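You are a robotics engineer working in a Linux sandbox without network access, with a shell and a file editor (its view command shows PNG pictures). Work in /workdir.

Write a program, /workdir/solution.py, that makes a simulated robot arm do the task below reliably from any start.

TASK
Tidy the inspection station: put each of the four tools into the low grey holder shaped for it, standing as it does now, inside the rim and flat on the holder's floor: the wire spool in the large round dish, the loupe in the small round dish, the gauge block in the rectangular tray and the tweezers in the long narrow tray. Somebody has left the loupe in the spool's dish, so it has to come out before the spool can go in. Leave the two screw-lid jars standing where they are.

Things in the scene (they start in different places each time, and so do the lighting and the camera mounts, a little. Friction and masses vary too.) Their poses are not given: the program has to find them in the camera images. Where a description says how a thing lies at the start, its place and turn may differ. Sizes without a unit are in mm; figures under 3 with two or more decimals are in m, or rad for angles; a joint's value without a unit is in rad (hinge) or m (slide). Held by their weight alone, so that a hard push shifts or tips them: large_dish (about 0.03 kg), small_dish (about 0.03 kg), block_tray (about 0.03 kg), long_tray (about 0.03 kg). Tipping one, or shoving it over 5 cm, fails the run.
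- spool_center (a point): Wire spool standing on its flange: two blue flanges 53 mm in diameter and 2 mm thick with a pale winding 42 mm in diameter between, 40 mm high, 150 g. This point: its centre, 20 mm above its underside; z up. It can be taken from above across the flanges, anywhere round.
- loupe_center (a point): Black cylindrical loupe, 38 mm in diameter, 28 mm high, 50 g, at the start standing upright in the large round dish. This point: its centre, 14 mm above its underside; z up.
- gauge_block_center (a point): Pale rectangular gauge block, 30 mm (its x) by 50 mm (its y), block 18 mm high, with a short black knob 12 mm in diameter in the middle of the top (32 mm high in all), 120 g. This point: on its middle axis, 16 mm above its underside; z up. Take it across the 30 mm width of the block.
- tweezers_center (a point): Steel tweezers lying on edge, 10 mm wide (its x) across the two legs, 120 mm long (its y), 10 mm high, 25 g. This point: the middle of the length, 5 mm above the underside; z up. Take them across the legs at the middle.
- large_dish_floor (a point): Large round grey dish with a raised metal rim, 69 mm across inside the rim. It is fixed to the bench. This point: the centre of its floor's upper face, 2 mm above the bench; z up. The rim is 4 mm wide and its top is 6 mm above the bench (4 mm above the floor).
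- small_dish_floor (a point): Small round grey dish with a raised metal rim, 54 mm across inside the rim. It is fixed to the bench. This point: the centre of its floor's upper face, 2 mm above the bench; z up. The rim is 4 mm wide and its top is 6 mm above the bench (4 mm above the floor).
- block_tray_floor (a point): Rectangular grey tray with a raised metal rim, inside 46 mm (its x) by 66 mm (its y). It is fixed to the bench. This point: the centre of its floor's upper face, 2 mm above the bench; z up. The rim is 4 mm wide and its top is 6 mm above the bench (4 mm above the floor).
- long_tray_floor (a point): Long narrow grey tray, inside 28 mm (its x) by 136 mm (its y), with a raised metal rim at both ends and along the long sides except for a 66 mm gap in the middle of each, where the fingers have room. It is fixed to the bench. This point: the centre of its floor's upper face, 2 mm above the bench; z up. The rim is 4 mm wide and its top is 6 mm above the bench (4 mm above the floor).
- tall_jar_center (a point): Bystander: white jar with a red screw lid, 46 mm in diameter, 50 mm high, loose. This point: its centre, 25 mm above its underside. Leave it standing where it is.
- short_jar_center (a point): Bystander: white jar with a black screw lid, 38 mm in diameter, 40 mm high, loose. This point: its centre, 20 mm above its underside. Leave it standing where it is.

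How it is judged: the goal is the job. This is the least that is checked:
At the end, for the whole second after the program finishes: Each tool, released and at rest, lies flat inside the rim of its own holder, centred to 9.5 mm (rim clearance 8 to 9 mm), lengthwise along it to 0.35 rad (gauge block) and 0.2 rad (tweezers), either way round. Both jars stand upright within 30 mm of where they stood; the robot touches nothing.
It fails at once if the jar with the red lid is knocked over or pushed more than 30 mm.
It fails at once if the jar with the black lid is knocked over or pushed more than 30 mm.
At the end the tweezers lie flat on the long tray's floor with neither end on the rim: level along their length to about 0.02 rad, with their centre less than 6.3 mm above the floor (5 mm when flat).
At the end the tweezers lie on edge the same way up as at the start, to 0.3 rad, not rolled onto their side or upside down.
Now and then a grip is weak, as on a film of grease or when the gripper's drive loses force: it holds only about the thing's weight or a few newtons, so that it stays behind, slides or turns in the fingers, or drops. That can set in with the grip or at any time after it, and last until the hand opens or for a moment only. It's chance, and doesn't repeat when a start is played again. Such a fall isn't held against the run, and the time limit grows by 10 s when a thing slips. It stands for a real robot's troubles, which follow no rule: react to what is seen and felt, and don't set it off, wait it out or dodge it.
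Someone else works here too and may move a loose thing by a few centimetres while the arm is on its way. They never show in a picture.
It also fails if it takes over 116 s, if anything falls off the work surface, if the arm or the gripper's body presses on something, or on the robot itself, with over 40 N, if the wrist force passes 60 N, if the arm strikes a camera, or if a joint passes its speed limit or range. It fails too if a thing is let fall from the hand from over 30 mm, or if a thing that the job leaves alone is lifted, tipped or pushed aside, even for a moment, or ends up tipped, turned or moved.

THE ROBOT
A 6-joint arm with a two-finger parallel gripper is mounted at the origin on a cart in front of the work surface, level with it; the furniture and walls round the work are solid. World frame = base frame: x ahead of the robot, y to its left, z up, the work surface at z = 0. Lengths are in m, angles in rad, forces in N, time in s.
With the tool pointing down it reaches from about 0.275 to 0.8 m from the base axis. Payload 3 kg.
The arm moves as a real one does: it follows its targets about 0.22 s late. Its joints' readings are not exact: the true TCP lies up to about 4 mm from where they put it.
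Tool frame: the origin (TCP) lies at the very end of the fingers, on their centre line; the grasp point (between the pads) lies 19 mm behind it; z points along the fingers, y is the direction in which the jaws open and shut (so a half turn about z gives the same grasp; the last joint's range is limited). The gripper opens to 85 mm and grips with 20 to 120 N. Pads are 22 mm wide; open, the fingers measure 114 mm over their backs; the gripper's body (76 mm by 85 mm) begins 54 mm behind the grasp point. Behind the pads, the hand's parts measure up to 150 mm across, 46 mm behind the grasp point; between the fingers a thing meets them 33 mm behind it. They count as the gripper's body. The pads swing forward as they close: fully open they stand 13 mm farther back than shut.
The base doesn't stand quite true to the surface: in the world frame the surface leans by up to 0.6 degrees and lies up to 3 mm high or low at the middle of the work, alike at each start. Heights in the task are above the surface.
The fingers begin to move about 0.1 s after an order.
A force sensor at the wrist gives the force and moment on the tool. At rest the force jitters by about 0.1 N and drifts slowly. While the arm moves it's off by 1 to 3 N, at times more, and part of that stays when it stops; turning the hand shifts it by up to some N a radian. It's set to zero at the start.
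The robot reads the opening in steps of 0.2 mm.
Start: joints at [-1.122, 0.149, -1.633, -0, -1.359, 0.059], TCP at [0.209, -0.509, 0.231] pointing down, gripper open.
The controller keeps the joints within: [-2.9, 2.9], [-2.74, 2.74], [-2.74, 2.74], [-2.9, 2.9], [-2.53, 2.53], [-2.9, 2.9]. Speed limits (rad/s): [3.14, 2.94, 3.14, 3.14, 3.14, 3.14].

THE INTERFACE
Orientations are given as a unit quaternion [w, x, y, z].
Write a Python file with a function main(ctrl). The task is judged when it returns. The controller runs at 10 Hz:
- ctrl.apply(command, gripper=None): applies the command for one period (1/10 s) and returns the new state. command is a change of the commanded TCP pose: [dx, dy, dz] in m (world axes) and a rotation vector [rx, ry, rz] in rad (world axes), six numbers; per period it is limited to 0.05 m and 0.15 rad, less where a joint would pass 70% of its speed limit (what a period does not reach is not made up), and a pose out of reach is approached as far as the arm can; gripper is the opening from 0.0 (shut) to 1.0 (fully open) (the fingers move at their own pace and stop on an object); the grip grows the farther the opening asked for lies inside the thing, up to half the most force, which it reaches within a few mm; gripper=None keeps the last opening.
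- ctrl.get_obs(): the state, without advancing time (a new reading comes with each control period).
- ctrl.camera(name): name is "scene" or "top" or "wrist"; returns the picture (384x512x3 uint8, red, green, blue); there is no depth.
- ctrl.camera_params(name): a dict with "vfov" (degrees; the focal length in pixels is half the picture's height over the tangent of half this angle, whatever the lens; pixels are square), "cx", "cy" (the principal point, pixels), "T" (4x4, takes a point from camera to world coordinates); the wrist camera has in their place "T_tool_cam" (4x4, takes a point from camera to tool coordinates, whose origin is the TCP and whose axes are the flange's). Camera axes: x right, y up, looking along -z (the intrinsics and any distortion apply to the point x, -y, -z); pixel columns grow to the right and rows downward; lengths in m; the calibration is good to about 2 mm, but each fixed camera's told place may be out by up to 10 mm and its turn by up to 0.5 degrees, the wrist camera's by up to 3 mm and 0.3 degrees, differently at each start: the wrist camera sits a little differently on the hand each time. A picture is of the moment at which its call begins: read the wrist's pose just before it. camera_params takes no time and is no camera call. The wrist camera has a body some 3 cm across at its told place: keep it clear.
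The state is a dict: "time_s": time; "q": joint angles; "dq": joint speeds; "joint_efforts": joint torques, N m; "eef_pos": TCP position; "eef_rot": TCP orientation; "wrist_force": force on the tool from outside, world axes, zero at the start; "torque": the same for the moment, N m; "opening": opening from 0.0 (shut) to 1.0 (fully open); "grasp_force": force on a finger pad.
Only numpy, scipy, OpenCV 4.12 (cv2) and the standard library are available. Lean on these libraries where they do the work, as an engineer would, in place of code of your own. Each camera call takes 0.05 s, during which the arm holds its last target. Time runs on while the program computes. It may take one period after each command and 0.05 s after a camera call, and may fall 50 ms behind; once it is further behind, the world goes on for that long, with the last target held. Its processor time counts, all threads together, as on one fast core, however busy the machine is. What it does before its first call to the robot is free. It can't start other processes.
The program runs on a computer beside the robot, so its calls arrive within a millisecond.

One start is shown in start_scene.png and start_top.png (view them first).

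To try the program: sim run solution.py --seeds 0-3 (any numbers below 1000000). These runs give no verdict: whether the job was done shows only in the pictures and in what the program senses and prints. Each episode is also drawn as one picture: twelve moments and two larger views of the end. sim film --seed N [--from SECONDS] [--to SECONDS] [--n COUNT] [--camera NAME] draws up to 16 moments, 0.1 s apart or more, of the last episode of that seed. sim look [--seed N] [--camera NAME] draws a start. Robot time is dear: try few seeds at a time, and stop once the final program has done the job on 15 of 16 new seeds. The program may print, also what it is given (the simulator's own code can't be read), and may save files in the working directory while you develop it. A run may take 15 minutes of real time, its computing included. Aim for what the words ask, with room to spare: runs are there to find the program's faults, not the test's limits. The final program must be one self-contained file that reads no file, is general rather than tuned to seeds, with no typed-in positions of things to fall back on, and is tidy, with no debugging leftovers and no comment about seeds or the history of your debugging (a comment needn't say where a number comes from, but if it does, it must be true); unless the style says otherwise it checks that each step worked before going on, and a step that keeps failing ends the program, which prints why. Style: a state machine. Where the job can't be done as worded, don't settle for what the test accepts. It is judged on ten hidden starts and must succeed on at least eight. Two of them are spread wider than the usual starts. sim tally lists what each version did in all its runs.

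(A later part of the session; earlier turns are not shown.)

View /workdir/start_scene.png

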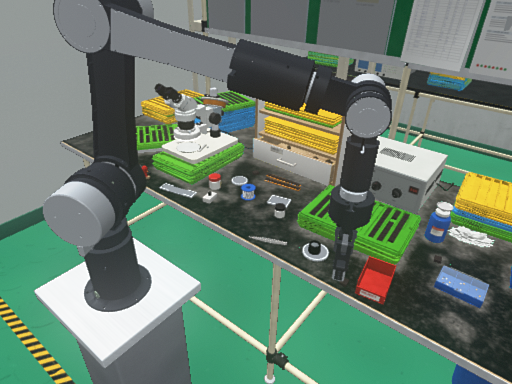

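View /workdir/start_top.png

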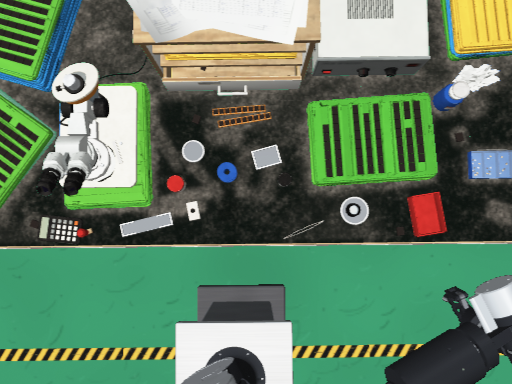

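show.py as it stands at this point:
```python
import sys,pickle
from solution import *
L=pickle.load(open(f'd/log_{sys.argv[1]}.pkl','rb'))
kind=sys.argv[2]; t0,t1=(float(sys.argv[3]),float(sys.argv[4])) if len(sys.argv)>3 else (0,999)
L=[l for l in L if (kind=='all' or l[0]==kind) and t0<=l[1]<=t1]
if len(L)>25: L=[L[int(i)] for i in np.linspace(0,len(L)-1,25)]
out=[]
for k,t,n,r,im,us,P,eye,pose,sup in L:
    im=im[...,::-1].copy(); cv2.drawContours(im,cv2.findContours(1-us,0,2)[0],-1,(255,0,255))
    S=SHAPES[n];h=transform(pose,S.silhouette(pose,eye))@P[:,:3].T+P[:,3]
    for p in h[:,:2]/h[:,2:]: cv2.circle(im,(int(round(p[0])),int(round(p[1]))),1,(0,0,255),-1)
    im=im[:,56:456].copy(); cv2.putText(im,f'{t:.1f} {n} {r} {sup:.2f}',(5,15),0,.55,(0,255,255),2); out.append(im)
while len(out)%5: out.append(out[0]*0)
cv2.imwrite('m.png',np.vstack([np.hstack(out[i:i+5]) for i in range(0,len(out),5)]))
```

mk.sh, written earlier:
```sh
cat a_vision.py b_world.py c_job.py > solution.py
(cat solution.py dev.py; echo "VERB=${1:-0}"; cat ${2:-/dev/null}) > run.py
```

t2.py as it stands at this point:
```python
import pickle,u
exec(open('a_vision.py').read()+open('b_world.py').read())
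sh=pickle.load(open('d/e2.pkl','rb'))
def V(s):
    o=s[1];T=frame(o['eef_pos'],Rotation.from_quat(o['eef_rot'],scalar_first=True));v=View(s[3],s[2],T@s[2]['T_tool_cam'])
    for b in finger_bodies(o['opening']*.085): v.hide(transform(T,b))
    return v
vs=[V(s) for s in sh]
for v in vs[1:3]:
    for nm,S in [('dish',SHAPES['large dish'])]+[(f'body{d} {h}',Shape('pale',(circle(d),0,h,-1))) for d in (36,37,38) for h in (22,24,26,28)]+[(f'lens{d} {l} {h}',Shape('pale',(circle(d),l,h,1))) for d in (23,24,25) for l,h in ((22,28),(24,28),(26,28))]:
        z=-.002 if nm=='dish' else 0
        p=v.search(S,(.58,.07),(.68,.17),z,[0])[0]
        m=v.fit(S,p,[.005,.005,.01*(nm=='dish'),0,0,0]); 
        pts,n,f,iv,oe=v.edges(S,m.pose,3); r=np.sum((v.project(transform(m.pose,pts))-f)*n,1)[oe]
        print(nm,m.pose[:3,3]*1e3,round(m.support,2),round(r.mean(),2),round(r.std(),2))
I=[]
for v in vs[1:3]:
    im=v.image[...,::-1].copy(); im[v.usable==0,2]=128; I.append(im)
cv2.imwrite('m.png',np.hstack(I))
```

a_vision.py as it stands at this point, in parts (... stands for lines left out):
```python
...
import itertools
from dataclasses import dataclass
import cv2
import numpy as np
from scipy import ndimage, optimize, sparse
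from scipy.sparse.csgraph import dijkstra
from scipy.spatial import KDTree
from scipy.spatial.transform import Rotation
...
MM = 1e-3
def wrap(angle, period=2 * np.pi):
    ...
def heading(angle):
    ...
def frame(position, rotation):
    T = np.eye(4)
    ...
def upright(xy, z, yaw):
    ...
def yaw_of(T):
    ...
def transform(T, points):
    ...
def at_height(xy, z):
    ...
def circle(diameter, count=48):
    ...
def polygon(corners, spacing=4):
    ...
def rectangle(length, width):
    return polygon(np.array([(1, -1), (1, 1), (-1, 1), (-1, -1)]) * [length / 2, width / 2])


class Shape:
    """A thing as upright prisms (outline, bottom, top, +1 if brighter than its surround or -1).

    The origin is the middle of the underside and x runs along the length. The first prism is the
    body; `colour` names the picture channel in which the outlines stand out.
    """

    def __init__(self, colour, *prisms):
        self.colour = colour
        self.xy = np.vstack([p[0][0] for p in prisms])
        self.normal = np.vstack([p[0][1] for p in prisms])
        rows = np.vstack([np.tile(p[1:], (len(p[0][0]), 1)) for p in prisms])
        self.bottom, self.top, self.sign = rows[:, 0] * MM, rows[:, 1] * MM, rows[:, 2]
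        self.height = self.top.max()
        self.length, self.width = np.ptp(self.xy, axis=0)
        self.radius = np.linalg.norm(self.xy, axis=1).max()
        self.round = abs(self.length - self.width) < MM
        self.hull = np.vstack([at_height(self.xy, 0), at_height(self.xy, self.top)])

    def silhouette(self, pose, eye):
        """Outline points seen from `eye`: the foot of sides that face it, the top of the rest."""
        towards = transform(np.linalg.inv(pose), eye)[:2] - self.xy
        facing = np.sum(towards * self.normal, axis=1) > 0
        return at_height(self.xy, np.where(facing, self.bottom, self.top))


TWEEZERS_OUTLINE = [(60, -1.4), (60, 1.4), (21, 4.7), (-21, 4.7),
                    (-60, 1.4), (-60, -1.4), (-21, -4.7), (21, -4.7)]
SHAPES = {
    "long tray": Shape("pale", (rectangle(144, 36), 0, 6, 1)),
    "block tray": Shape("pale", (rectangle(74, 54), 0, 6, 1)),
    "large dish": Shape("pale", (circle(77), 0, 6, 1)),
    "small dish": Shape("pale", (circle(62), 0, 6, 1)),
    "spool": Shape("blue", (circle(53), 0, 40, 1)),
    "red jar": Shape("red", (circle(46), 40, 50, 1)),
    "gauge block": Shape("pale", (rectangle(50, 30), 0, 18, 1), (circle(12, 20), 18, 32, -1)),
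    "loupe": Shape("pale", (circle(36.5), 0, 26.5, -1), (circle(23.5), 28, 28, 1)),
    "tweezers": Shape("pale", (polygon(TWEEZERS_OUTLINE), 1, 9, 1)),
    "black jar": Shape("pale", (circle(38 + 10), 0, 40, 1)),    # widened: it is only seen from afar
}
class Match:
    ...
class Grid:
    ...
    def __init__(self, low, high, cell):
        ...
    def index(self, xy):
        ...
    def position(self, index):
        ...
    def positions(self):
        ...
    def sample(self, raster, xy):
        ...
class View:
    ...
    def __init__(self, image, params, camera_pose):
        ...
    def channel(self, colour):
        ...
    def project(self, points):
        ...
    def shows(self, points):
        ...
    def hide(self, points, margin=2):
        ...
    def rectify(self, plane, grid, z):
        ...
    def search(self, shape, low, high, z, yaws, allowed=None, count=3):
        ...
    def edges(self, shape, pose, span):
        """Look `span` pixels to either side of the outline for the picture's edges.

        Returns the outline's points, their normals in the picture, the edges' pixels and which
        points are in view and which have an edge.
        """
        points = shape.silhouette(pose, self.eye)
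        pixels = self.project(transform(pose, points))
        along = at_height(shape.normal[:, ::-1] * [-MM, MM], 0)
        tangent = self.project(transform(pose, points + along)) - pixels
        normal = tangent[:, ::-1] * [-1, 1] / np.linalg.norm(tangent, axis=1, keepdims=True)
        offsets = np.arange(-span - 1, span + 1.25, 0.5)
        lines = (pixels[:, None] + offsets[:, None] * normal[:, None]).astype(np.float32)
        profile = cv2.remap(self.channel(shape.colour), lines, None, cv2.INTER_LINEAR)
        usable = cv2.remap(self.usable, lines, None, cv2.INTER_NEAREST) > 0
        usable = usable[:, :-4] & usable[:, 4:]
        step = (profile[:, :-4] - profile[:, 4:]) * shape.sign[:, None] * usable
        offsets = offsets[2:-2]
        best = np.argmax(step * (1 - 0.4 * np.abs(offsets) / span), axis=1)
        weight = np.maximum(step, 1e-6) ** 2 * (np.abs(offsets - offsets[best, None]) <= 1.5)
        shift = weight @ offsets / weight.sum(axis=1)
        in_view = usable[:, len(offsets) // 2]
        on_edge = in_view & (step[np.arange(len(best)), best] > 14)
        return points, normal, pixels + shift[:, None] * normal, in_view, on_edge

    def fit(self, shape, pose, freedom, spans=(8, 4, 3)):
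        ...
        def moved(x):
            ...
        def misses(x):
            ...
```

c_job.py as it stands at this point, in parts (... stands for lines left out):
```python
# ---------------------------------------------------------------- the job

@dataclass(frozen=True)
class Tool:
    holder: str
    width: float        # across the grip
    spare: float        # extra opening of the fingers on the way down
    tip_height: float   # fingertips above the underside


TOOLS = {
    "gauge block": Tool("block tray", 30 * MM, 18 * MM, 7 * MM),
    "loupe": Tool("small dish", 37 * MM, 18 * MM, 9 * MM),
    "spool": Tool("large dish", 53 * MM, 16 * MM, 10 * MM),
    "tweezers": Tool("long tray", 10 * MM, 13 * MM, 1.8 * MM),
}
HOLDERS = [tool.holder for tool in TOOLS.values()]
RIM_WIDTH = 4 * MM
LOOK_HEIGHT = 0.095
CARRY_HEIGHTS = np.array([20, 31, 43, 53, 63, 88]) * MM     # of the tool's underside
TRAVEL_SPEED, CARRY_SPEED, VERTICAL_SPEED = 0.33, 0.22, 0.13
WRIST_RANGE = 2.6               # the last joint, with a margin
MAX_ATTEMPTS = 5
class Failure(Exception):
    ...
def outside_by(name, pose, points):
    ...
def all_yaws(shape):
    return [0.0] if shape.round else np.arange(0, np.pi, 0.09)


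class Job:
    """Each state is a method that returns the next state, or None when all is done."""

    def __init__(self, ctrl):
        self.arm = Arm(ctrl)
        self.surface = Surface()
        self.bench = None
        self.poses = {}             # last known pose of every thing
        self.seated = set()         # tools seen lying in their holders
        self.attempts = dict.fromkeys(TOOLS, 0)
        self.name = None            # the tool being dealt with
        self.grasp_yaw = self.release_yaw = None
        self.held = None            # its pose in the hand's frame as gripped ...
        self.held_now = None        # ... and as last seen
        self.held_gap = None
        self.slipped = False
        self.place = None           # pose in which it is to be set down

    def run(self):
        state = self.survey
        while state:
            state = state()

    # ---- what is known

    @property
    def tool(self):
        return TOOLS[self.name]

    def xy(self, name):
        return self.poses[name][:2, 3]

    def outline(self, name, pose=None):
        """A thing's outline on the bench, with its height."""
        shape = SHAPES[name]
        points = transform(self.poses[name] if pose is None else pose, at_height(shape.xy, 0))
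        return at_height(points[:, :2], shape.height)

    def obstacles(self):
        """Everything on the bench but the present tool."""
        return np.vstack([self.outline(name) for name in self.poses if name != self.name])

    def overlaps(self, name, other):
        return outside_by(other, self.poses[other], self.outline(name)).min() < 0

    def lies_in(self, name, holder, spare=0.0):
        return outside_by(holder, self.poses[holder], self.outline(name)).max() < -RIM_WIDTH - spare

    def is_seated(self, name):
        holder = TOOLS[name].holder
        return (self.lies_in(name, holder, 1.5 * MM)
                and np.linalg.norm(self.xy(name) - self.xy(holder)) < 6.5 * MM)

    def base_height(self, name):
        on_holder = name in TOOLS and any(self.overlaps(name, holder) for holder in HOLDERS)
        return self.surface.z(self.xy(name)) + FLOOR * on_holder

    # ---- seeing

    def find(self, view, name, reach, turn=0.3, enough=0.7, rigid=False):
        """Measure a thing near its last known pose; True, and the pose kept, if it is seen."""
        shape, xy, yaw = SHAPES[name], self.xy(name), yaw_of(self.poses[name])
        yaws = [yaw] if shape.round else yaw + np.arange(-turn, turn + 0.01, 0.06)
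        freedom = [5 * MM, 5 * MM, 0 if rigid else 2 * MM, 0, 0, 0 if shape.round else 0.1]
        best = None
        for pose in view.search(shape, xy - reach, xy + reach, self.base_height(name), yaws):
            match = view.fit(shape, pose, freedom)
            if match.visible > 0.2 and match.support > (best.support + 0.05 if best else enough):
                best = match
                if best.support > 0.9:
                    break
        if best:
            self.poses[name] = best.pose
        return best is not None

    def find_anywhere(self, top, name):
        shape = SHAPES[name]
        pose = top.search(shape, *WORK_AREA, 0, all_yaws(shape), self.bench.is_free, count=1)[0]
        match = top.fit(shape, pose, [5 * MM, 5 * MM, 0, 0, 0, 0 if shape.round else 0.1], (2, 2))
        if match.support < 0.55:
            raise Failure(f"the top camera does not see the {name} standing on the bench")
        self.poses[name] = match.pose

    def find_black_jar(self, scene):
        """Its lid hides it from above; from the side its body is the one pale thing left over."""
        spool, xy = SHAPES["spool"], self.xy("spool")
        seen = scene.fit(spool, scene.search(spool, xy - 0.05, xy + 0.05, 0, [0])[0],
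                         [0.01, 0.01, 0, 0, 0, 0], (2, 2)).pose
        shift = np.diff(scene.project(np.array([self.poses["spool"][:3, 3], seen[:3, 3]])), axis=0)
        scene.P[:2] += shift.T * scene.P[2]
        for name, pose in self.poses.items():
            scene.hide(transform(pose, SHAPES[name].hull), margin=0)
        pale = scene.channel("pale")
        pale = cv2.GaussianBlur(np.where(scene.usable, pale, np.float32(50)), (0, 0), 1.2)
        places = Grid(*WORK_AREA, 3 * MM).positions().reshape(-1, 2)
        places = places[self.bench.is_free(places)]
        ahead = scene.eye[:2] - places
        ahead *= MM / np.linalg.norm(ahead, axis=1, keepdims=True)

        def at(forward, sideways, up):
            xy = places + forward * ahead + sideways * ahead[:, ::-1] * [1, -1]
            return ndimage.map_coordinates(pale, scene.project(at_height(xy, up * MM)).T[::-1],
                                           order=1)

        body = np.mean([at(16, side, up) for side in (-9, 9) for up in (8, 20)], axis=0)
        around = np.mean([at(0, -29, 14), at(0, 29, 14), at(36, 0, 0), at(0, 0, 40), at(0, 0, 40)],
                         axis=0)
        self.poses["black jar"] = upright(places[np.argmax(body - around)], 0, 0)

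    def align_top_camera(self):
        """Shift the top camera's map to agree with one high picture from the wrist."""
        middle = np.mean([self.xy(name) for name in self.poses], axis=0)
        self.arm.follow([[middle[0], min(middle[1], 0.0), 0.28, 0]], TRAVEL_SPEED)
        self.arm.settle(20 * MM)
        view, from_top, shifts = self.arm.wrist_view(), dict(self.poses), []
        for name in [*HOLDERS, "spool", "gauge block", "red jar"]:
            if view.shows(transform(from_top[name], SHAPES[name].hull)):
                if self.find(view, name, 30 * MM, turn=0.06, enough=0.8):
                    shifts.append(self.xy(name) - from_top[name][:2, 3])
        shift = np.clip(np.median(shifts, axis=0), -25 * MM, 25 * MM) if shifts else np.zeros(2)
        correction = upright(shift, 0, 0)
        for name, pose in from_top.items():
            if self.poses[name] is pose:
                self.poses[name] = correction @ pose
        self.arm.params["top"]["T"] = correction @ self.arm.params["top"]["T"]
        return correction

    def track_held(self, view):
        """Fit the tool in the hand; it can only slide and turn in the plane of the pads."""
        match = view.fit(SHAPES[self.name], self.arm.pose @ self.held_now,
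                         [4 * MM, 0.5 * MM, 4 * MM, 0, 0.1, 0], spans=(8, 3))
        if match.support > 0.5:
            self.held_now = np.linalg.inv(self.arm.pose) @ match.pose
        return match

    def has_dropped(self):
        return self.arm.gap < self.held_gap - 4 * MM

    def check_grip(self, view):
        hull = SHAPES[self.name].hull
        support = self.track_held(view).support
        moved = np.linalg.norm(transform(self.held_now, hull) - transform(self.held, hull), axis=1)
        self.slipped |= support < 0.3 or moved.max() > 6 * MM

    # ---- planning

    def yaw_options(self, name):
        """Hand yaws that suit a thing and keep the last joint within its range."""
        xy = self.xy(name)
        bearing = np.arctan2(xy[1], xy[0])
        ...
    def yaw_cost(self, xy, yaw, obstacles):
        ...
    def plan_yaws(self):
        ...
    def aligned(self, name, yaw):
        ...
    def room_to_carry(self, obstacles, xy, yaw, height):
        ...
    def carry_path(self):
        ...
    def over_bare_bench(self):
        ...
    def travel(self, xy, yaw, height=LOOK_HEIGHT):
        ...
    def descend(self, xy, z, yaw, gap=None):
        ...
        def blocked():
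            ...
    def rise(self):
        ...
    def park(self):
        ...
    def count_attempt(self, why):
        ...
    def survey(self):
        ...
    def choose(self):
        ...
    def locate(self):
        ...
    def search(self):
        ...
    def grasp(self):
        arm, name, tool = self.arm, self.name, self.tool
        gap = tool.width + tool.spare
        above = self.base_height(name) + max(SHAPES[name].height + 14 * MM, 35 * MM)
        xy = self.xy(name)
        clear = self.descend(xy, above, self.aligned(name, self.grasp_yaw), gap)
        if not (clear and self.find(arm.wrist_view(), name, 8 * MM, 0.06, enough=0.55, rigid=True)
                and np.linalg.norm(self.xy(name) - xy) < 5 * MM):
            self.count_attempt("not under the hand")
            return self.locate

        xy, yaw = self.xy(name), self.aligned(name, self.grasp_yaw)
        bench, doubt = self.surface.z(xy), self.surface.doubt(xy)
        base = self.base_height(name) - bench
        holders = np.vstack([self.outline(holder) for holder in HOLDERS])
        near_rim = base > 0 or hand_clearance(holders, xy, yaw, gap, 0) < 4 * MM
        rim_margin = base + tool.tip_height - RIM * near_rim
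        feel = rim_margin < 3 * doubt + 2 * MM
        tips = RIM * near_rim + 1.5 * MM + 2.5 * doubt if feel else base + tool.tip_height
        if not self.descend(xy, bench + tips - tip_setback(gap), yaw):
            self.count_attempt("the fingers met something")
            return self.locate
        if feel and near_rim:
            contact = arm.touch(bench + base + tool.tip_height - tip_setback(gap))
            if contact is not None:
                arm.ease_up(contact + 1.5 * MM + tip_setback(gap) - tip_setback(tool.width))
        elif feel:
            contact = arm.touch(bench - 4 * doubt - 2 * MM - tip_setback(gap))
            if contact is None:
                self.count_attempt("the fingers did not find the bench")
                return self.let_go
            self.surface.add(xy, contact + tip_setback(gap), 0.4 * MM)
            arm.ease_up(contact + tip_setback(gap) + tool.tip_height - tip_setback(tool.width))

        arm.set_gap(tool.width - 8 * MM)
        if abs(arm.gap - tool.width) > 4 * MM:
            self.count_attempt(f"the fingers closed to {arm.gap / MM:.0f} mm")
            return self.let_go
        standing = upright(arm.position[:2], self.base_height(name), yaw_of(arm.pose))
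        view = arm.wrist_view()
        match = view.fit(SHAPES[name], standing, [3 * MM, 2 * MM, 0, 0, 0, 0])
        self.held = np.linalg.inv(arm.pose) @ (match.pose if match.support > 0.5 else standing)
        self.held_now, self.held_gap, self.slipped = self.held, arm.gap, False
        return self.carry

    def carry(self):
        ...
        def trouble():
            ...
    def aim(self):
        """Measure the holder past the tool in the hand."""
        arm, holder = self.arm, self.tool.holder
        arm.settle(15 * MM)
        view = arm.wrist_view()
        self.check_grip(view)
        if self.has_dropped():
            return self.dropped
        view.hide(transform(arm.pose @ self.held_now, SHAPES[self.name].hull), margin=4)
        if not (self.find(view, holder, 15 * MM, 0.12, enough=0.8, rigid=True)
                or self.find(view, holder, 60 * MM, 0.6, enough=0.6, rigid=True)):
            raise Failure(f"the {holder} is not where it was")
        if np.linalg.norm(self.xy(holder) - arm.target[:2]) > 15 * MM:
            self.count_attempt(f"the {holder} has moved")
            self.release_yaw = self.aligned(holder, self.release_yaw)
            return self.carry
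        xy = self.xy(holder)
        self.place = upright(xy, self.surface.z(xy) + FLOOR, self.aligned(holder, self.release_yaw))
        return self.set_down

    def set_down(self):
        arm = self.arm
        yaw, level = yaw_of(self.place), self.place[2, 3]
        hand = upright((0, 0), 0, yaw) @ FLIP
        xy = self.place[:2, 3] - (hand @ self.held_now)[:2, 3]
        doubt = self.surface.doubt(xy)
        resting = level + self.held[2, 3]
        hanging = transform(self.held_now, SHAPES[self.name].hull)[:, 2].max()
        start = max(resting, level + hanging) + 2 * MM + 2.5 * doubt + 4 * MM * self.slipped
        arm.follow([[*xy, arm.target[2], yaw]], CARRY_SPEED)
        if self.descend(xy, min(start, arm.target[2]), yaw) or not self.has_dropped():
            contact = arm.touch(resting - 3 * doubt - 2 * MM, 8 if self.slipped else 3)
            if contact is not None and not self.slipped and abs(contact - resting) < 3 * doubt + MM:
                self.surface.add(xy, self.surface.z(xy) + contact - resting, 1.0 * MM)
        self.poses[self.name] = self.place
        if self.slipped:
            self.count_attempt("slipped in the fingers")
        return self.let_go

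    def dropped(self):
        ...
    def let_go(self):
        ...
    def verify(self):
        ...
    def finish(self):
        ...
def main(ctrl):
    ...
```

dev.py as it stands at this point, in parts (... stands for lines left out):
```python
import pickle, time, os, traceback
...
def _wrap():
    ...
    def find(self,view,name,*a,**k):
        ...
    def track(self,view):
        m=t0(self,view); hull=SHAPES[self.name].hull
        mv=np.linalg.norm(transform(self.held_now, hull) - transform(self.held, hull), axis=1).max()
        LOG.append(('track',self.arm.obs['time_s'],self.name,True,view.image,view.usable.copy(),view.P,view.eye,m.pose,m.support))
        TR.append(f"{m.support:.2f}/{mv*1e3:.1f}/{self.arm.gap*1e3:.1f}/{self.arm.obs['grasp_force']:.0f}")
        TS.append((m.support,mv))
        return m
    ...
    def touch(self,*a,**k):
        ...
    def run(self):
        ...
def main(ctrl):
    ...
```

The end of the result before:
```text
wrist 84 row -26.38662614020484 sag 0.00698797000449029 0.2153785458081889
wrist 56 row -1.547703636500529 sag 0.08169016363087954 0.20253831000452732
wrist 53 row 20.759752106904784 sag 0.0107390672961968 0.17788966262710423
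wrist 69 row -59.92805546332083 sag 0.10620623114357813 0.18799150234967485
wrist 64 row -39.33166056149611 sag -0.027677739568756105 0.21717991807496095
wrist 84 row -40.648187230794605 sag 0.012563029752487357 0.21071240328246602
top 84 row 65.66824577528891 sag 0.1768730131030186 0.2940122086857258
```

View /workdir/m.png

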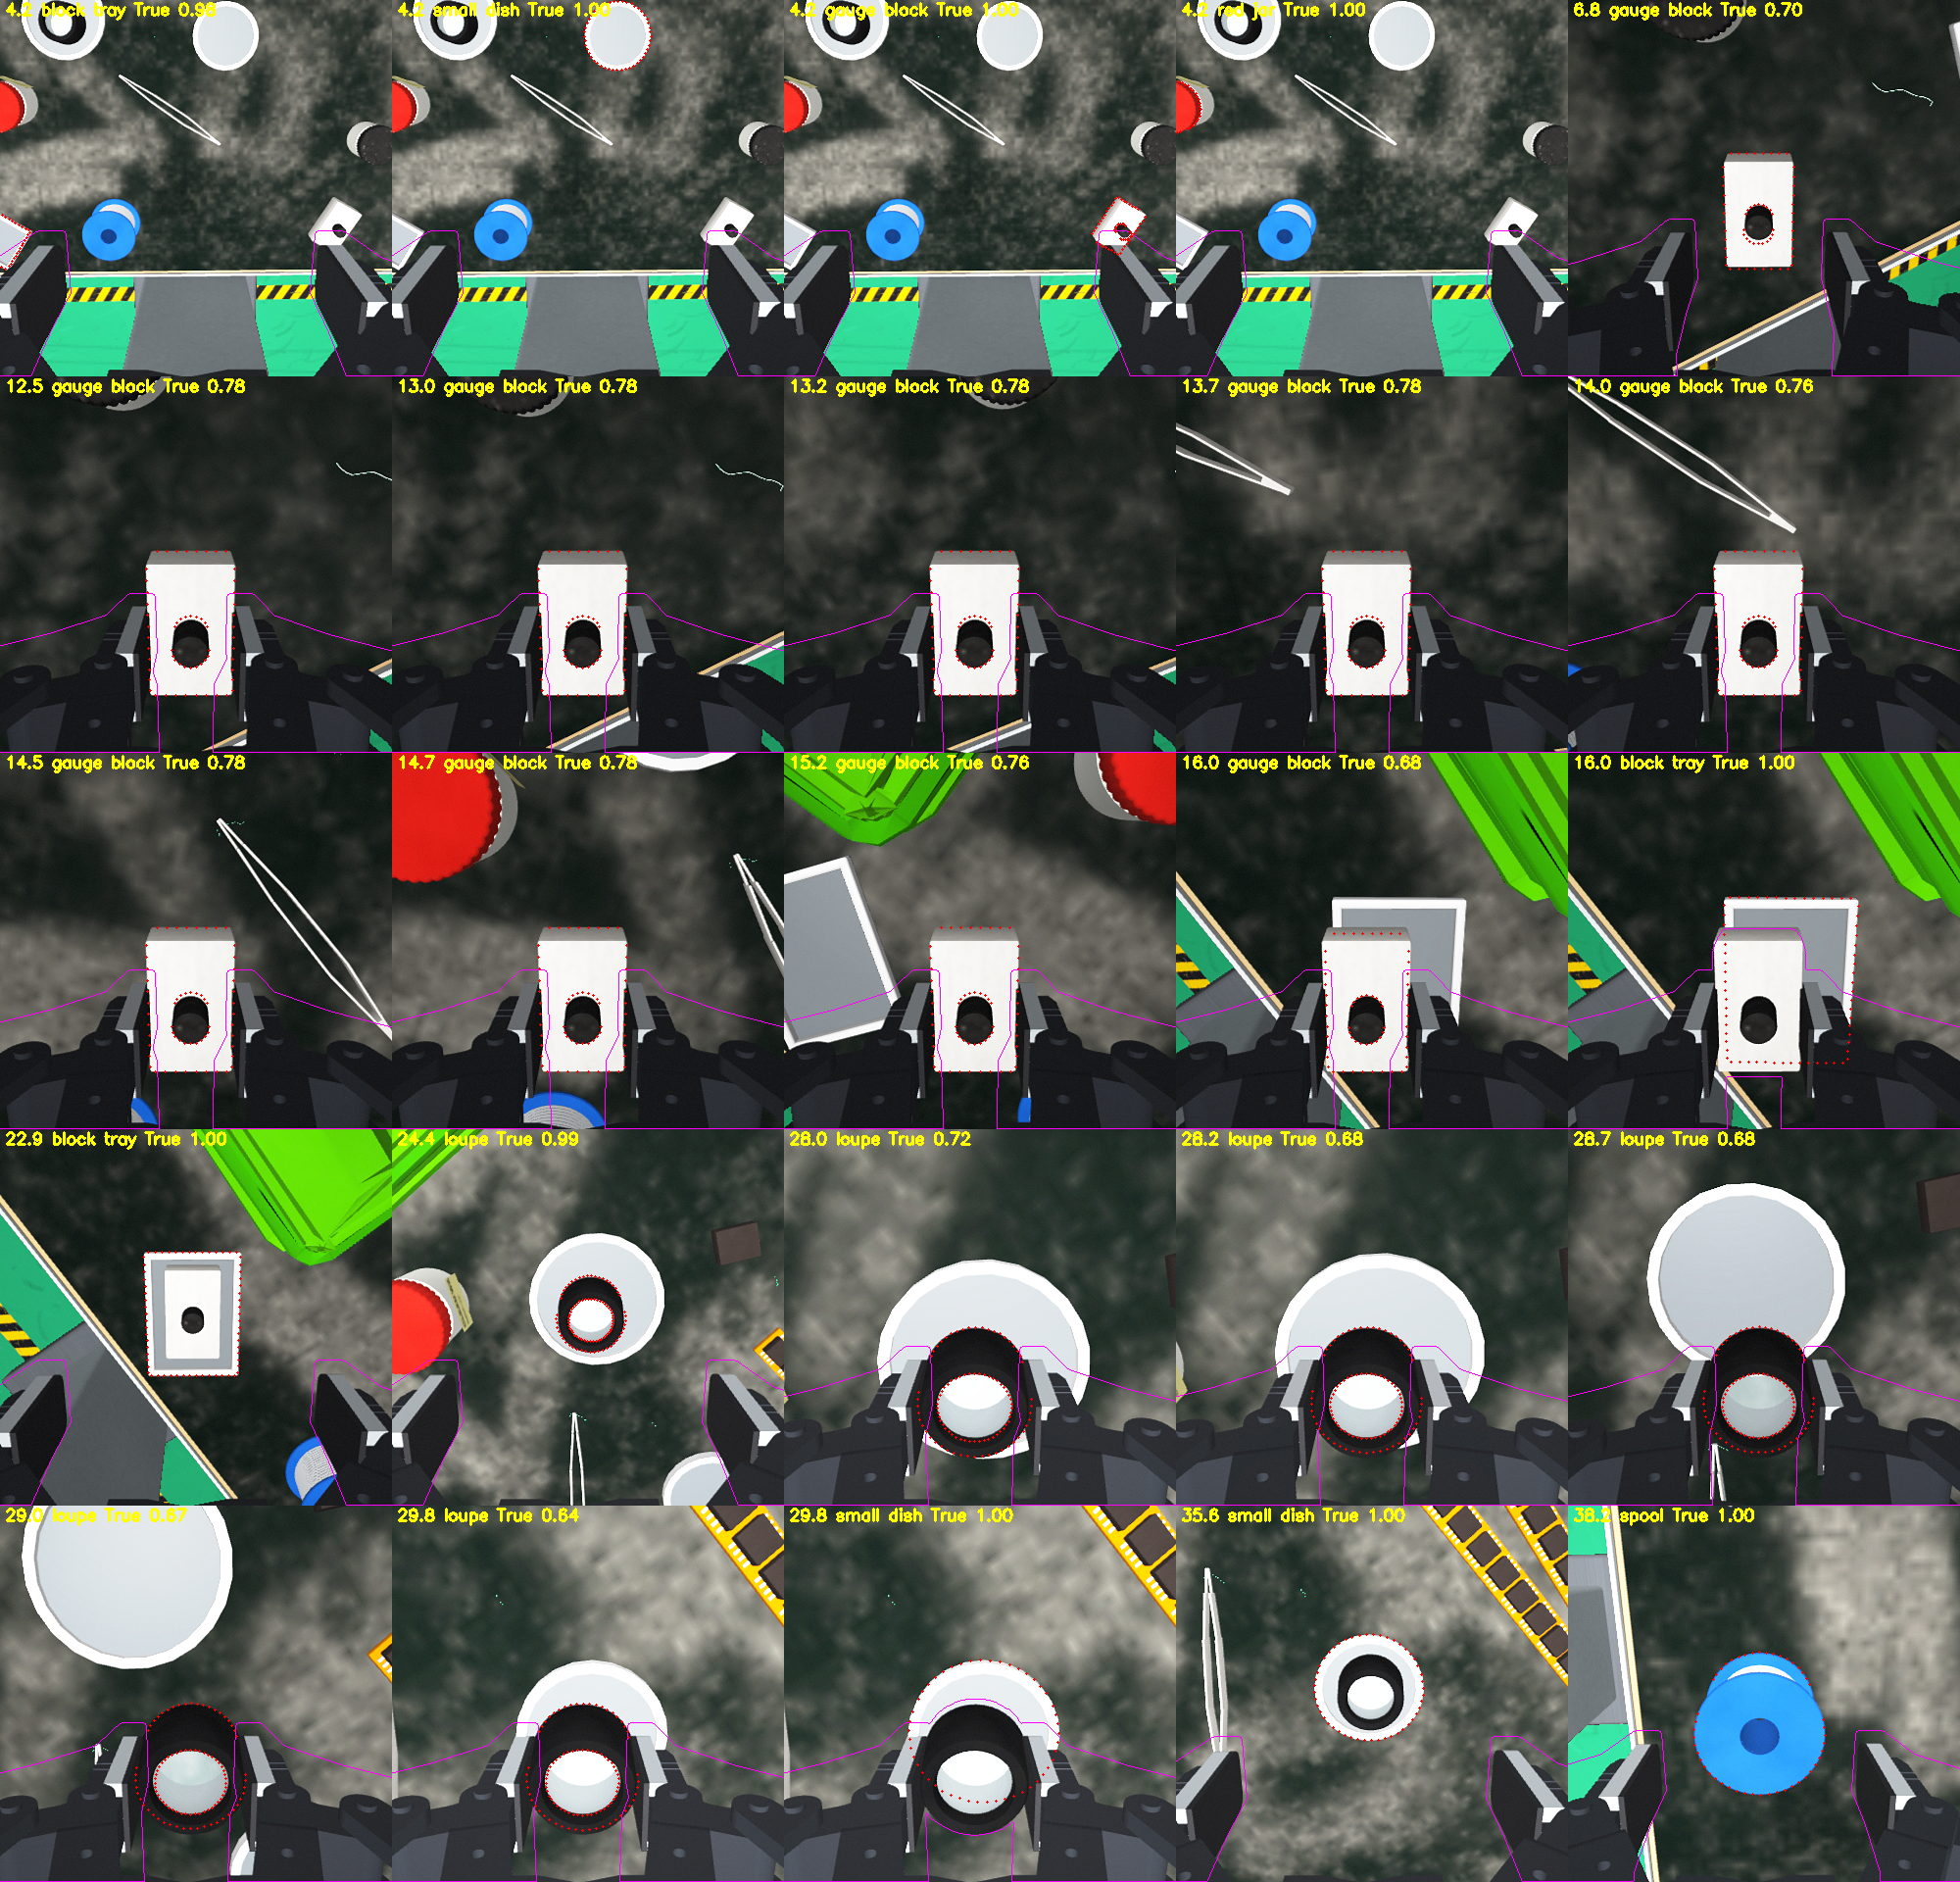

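```bash
cd /workdir; python3 - <<'E'
s=open('a_vision.py').read()
s=s.replace('''    body; `colour` names the picture channel in which the outlines stand out.
    """

    def __init__(self, colour, *prisms):
        self.colour = colour
''','''    body; `colour` names the picture channel in which the outlines stand out. With `vague_foot`,
    the body's sides that face the camera show two rival edges and are left out of fits.
    """

    def __init__(self, colour, *prisms, vague_foot=False):
        self.colour, self.vague_foot = colour, vague_foot
''')
s=s.replace("(circle(12, 20), 18, 32, -1)),","(circle(11.6, 20), 20, 31.5, -1),\n                         vague_foot=True),")
s=s.replace('''        in_view = usable[:, len(offsets) // 2]
''','''        in_view = usable[:, len(offsets) // 2] & ~(shape.vague_foot & (points[:, 2] == 0))
''')
open('a_vision.py','w').write(s)

s=open('c_job.py').read()
s=s.replace(", rigid=False):","):").replace(", rigid=True","").replace("0 if rigid else 2 * MM","0")
a=s.index("    def track_held"); b=s.index("    # ---- planning")
s=s[:a]+'''    def held_pose(self, slip):
        """The tool in the hand's frame after a slip: a tilt (rad) if it pivots, else a slide (m)."""
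        if self.tool.pivots:
            return self.held @ frame([0, 0, 0], Rotation.from_rotvec([0, slip, 0]))
        return self.held @ upright((0, 0), -slip, 0)

    def track_held(self, view):
        """Fit the tool in the hand, trying slips of all sizes if it is not as last seen."""
        shape, pivots = SHAPES[self.name], self.tool.pivots
        freedom = [0, 0.5 * MM, 0, 0, 0.05, 0] if pivots else [0, 0.5 * MM, 4 * MM, 0, 0, 0]
        best = view.fit(shape, self.arm.pose @ self.held_now, freedom, (6, 3))
        if best.support < 0.45:
            slips = np.arange(-0.6, 0.7, 0.3) if pivots else np.arange(0, shape.height, 5 * MM)
            best = max((view.fit(shape, self.arm.pose @ self.held_pose(slip), freedom, (6, 3))
                        for slip in slips), key=lambda match: match.support)
        if best.support >= 0.45:
            self.held_now = np.linalg.inv(self.arm.pose) @ best.pose
        return best

    def sag(self):
        """How much lower the tool hangs than when it was gripped."""
        hull = SHAPES[self.name].hull
        return transform(self.held_now, hull)[:, 2].max() - self.held[2, 3]

    def has_dropped(self):
        return self.arm.gap < self.held_gap - 4 * MM

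    def check_grip(self, view):
        unseen = self.track_held(view).support < 0.3
        suspect = unseen or self.sag() > (15 * MM if self.tool.pivots else 3 * MM)
        self.doubts = self.doubts + 1 if suspect else 0
        self.slipped |= self.doubts >= 2

'''+s[b:]
s=s.replace('''    tip_height: float   # fingertips above the underside
''','''    tip_height: float   # fingertips above the underside
    pivots: bool = False    # long: a weak grip shows as a tilt rather than as a slide
''').replace("1.8 * MM),","1.8 * MM, pivots=True),")
s=s.replace('''        self.slipped = False
''','''        self.doubts = 0             # pictures in a row in which it seemed to have moved
        self.slipped = False
''')
s=s.replace('''        arm.set_gap(tool.width - 8 * MM)
        if abs(arm.gap - tool.width) > 4 * MM:''','''        arm.set_gap(tool.width - 12 * MM)
        if not -6.5 * MM < arm.gap - tool.width < 3 * MM:''')
s=s.replace("self.held_now, self.held_gap, self.slipped = self.held, arm.gap, False","self.held_now, self.held_gap, self.doubts, self.slipped = self.held, arm.gap, 0, False")
s=s.replace('''        hanging = transform(self.held_now, SHAPES[self.name].hull)[:, 2].max()
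        start = max(resting, level + hanging) + 2 * MM + 2.5 * doubt + 4 * MM * self.slipped
''','''        unseen_slide = 7 * MM if self.slipped or self.tool.pivots else 3 * MM
        start = resting + max(self.sag(), 0) + unseen_slide + 2.5 * doubt
''').replace("(hand @ self.held_now)","(hand @ self.held)")
open('c_job.py','w').write(s)
s=open('dev.py').read()
s=s.replace("mv=np.linalg.norm(transform(self.held_now, hull) - transform(self.held, hull), axis=1).max()","mv=self.sag()")
open('dev.py','w').write(s)
E
sh mk.sh 1; sim run run.py --seeds 1 | tee o.txt; python3 show.py $(grep -o 'log [0-9]*' o.txt | cut -c5-) all 33 200
```

View /workdir/m.png

```text
seed 1: ran (71.23 s, 1.28 s of it while the program computed)
  peaks (forces smoothed over 0.04 s; joint_speed as a share of its limit): {'wrist_N': 39.65, 'joint_speed': 0.43}
  printed:
    log 250928
       find block tray True sup 1.00 vis 0.81 d=[ 2.9 -9.4  0. ] dyaw=0.012 cpu 0.01
       find large dish True sup 1.00 vis 0.90 d=[ 4.3 -9.5  0. ] dyaw=0.000 cpu 0.00
       find spool True sup 1.00 vis 1.00 d=[  3.3 -10.1   0. ] dyaw=0.000 cpu 0.01
       find gauge block True sup 1.00 vis 0.80 d=[ 5.7 -9.7  0. ] dyaw=0.008 cpu 0.01
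       find red jar True sup 1.00 vis 1.00 d=[  3.  -11.2   0. ] dyaw=0.000 cpu 0.01
      0.0 survey None 3.8s pos [491.6 -52.  280.6] yaw 0.00 gap 85.0
      3.8 choose gauge block 0.0s pos [491.6 -52.  280.6] yaw 0.00 gap 85.0
       find gauge block True sup 1.00 vis 0.87 d=[ 0.7 -0.6  0. ] dyaw=-0.001 cpu 0.02
      3.8 locate gauge block 1.6s pos [ 458.8 -206.1   96.4] yaw -0.51 gap 85.0
       find gauge block True sup 0.96 vis 0.87 d=[ 0.4 -0.3  0. ] dyaw=-0.004 cpu 0.01
       touch from 10.4 at -5.3 F 12
      5.4 grasp gauge block 6.7s pos [ 459.1 -207.5    5.9] yaw -0.52 gap 28.2
       held [0.2 0.1 8.3] tips 8.68016176346127
     12.1 carry gauge block 3.0s pos [588.3  77.8  31.5] yaw -1.51 gap 27.9
       track 1.00/0.2/28.2/59 1.00/0.2/27.9/59 1.00/0.2/27.9/59 1.00/0.2/27.9/59 1.00/0.2/27.9/59 1.00/0.2/27.9/59 1.00/0.2/27.9/59 1.00/0.2/27.9/59 1.00/0.2/27.9/59 1.00/0.2/27.9/59 1.00/0.2/27.9/59 0.93/0.2/27.9/59
       find block tray True sup 1.00 vis 0.45 d=[ 2.6  2.8 -2.1] dyaw=-0.004 cpu 0.01
     15.1 aim gauge block 0.5s pos [586.4  99.1  28. ] yaw -1.51 gap 27.9
       track 0.93/0.3/27.9/59
       touch from 18.6 at 9.0 F 7
     15.5 set_down gauge block 3.2s pos [588.8 102.8   9. ] yaw -1.52 gap 27.9
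     18.8 let_go gauge block 1.0s pos [587.2 102.4  43.5] yaw -1.52 gap 48.0
       find gauge block True sup 1.00 vis 0.87 d=[ 0.2 -0.2  0.6] dyaw=0.002 cpu 0.01
       find block tray True sup 1.00 vis 1.00 d=[ 0.2 -0.9  0.6] dyaw=-0.002 cpu 0.01
     19.8 verify gauge block 0.8s pos [588.7 102.8  93.3] yaw -1.52 gap 85.0
    20.6 seated gauge block off [0.  0.7] yaw -0.004 
     20.6 choose loupe 0.0s pos [588.7 102.8  93.3] yaw -1.52 gap 85.0
       find loupe True sup 0.90 vis 1.00 d=[ 3.9 -0.1 -0.1] dyaw=0.000 cpu 0.00
     20.6 locate loupe 1.8s pos [ 569.2 -137.2   93.8] yaw -0.84 gap 85.0
       find loupe True sup 0.78 vis 1.00 d=[ 0.2 -0.2  0. ] dyaw=0.000 cpu 0.02
     22.3 grasp loupe 2.4s pos [ 573.2 -138.6    5.9] yaw -0.84 gap 34.2
       held [-0.6  0.1  6. ] tips 8.872202304843618
     24.7 carry loupe 2.8s pos [ 420.9 -356.5   54.6] yaw -0.89 gap 33.9
       track 0.51/0.1/34.2/59 0.55/0.2/33.9/60 0.51/0.2/33.9/60 0.52/0.2/33.9/60 0.56/0.3/33.9/60 0.51/0.3/33.9/60 0.56/0.3/33.9/60 0.57/0.2/33.9/60 0.52/0.3/33.9/60 0.53/0.3/33.9/60 0.48/0.4/33.9/60
       find small dish True sup 1.00 vis 0.58 d=[ 3.3  0.1 -3. ] dyaw=0.000 cpu 0.00
     27.5 aim loupe 0.4s pos [ 414.4 -376.    47.7] yaw -0.89 gap 33.9
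       track 0.49/0.4/33.9/60
       touch from 11.5 at 5.2 F 9
     27.9 set_down loupe 2.9s pos [ 418.6 -377.3    5.2] yaw -0.89 gap 33.9
     30.9 let_go loupe 1.0s pos [ 417.3 -376.2   41.5] yaw -0.89 gap 55.0
       find loupe True sup 0.89 vis 1.00 d=[-0.1 -0.1  0.1] dyaw=0.000 cpu 0.01
       find small dish True sup 1.00 vis 1.00 d=[-0.1  0.1  0.1] dyaw=0.000 cpu 0.01
     31.9 verify loupe 0.8s pos [ 418.5 -377.2   91.9] yaw -0.89 gap 85.0
    32.7 seated loupe off [-0.  -0.1] yaw 0.000 
     32.7 choose spool 0.0s pos [ 418.5 -377.2   91.9] yaw -0.89 gap 85.0
       find spool True sup 1.00 vis 1.00 d=[ 1.3  1.6 -1.7] dyaw=0.000 cpu 0.01
     32.7 locate spool 2.1s pos [482.9  59.9  94.2] yaw -0.92 gap 85.0
       find spool True sup 1.00 vis 1.00 d=[-0.  -0.1  0. ] dyaw=0.000 cpu 0.01
     34.8 grasp spool 2.5s pos [485.2  62.8   1.7] yaw -0.92 gap 48.7
       held [-0.3  0.1  3.5] tips 6.366445590454815
     37.3 carry spool 0.8s pos [482.5  61.9  19.1] yaw -0.92 gap 48.0
       track 0.90/0.6/48.7/56 0.94/3.1/50.1/11 0.64/5.3/48.0/62
       touch from 21.7 at 7.9 F 10
    41.1 s: spool: slipped in the fingers
     38.1 set_down spool 3.0s pos [482.8  40.8   7.8] yaw -0.92 gap 48.0
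     41.1 let_go spool 1.0s pos [481.1  40.5  43.3] yaw -0.92 gap 69.0
       find spool True sup 1.00 vis 1.00 d=[-0.  -1.5  0. ] dyaw=0.000 cpu 0.01
     42.1 verify spool 0.8s pos [482.5  40.8  93. ] yaw -0.92 gap 85.0
       find spool True sup 1.00 vis 1.00 d=[-0.2 -0.1 -0. ] dyaw=0.000 cpu 0.01
     42.9 locate spool 0.8s pos [482.8  39.7  94.1] yaw -0.82 gap 85.0
       find spool True sup 1.00 vis 1.00 d=[ 0. -0. -0.] dyaw=0.000 cpu 0.01
     43.8 grasp spool 2.5s pos [482.4  39.7   1.6] yaw -0.82 gap 48.5
       held [-0.5  0.   3.4] tips 6.284452620789865
     46.3 carry spool 2.0s pos [ 558.4 -124.    24.6] yaw -0.83 gap 48.3
       track 0.86/0.7/48.5/57 0.83/1.3/48.3/62 0.83/1.3/48.3/62 0.83/1.3/48.3/62 0.83/1.3/48.3/62 0.83/1.3/48.3/62 0.83/1.3/48.3/62 0.83/1.4/48.3/62
       find large dish True sup 1.00 vis 0.48 d=[ 1.4  1.  -2.1] dyaw=0.000 cpu 0.00
     48.3 aim spool 0.4s pos [ 574.7 -133.8   22.3] yaw -0.83 gap 48.3
       track 0.83/1.3/48.3/62
       touch from 11.1 at 3.4 F 7
     48.6 set_down spool 2.9s pos [ 577.8 -133.7    3.4] yaw -0.83 gap 48.3
     51.5 let_go spool 1.1s pos [ 577.  -133.    45.1] yaw -0.83 gap 69.0
       find spool True sup 1.00 vis 1.00 d=[ 0.4 -0.6  0. ] dyaw=0.000 cpu 0.01
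       find large dish True sup 0.77 vis 1.00 d=[-0.1 -0.1  0. ] dyaw=0.000 cpu 0.01
     52.6 verify spool 0.8s pos [ 577.7 -133.1   92.6] yaw -0.83 gap 85.0
    53.4 seated spool off [ 0.5 -0.5] yaw 0.000 
     53.4 choose tweezers 0.0s pos [ 577.7 -133.1   92.6] yaw -0.83 gap 85.0
       find tweezers True sup 1.00 vis 1.00 d=[ 1.8 -1.  -1.9] dyaw=0.003 cpu 0.03
     53.4 locate tweezers 1.9s pos [580.1 -45.2  94.5] yaw 0.32 gap 85.0
       find tweezers True sup 0.83 vis 0.84 d=[0.2 0.2 0. ] dyaw=0.006 cpu 0.03
       touch from 2.1 at -1.9 F 8
     55.2 grasp tweezers 4.9s pos [581.7 -46.1  -1.6] yaw 0.33 gap 7.6
       held [ 0.3 -0.6  0.3] tips -0.01265144411477276
     60.1 carry tweezers 3.2s pos [399.1 248.7  29. ] yaw 1.54 gap 7.6
       track 0.61/0.2/7.6/60 0.61/0.2/7.6/59 0.61/0.2/7.6/59 0.61/0.3/7.6/59 0.61/0.3/7.6/59 0.61/0.6/7.6/59 0.57/0.7/7.6/59 0.61/0.9/7.6/59 0.61/0.8/7.6/59 0.61/0.5/7.6/59 0.61/0.2/7.6/59 0.57/0.7/7.6/59 0.57/1.1/7.6/59
       find long tray True sup 0.84 vis 0.49 d=[ 0.8 -2.8 -1.4] dyaw=0.008 cpu 0.03
     63.4 aim tweezers 0.5s pos [398.7 269.5  19.8] yaw 1.54 gap 7.6
       track 0.57/1.2/7.6/59
       touch from 15.4 at 1.6 F 17
     63.8 set_down tweezers 4.1s pos [400.2 266.9   1.5] yaw 1.54 gap 7.6
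     68.0 let_go tweezers 1.1s pos [399.8 266.5  45.9] yaw 1.54 gap 23.1
       find tweezers True sup 0.93 vis 1.00 d=[-0.1 -2.7  0.5] dyaw=0.001 cpu 0.02
       find long tray True sup 1.00 vis 1.00 d=[-0.4 -0.1  0.5] dyaw=0.006 cpu 0.02
     69.1 verify tweezers 0.8s pos [400.2 266.8  93.9] yaw 1.54 gap 85.0
    69.9 seated tweezers off [ 0.3 -2.6] yaw 0.005 
     69.9 choose tweezers 0.0s pos [400.2 266.8  93.9] yaw 1.54 gap 85.0
    69.9 s: all four tools lie in their holders
     69.9 finish tweezers 0.0s pos [400.2 266.8  93.9] yaw 1.54 gap 85.0
seed 1 drawn, picture: /workdir/pics/film_6_1.png
1 run
```

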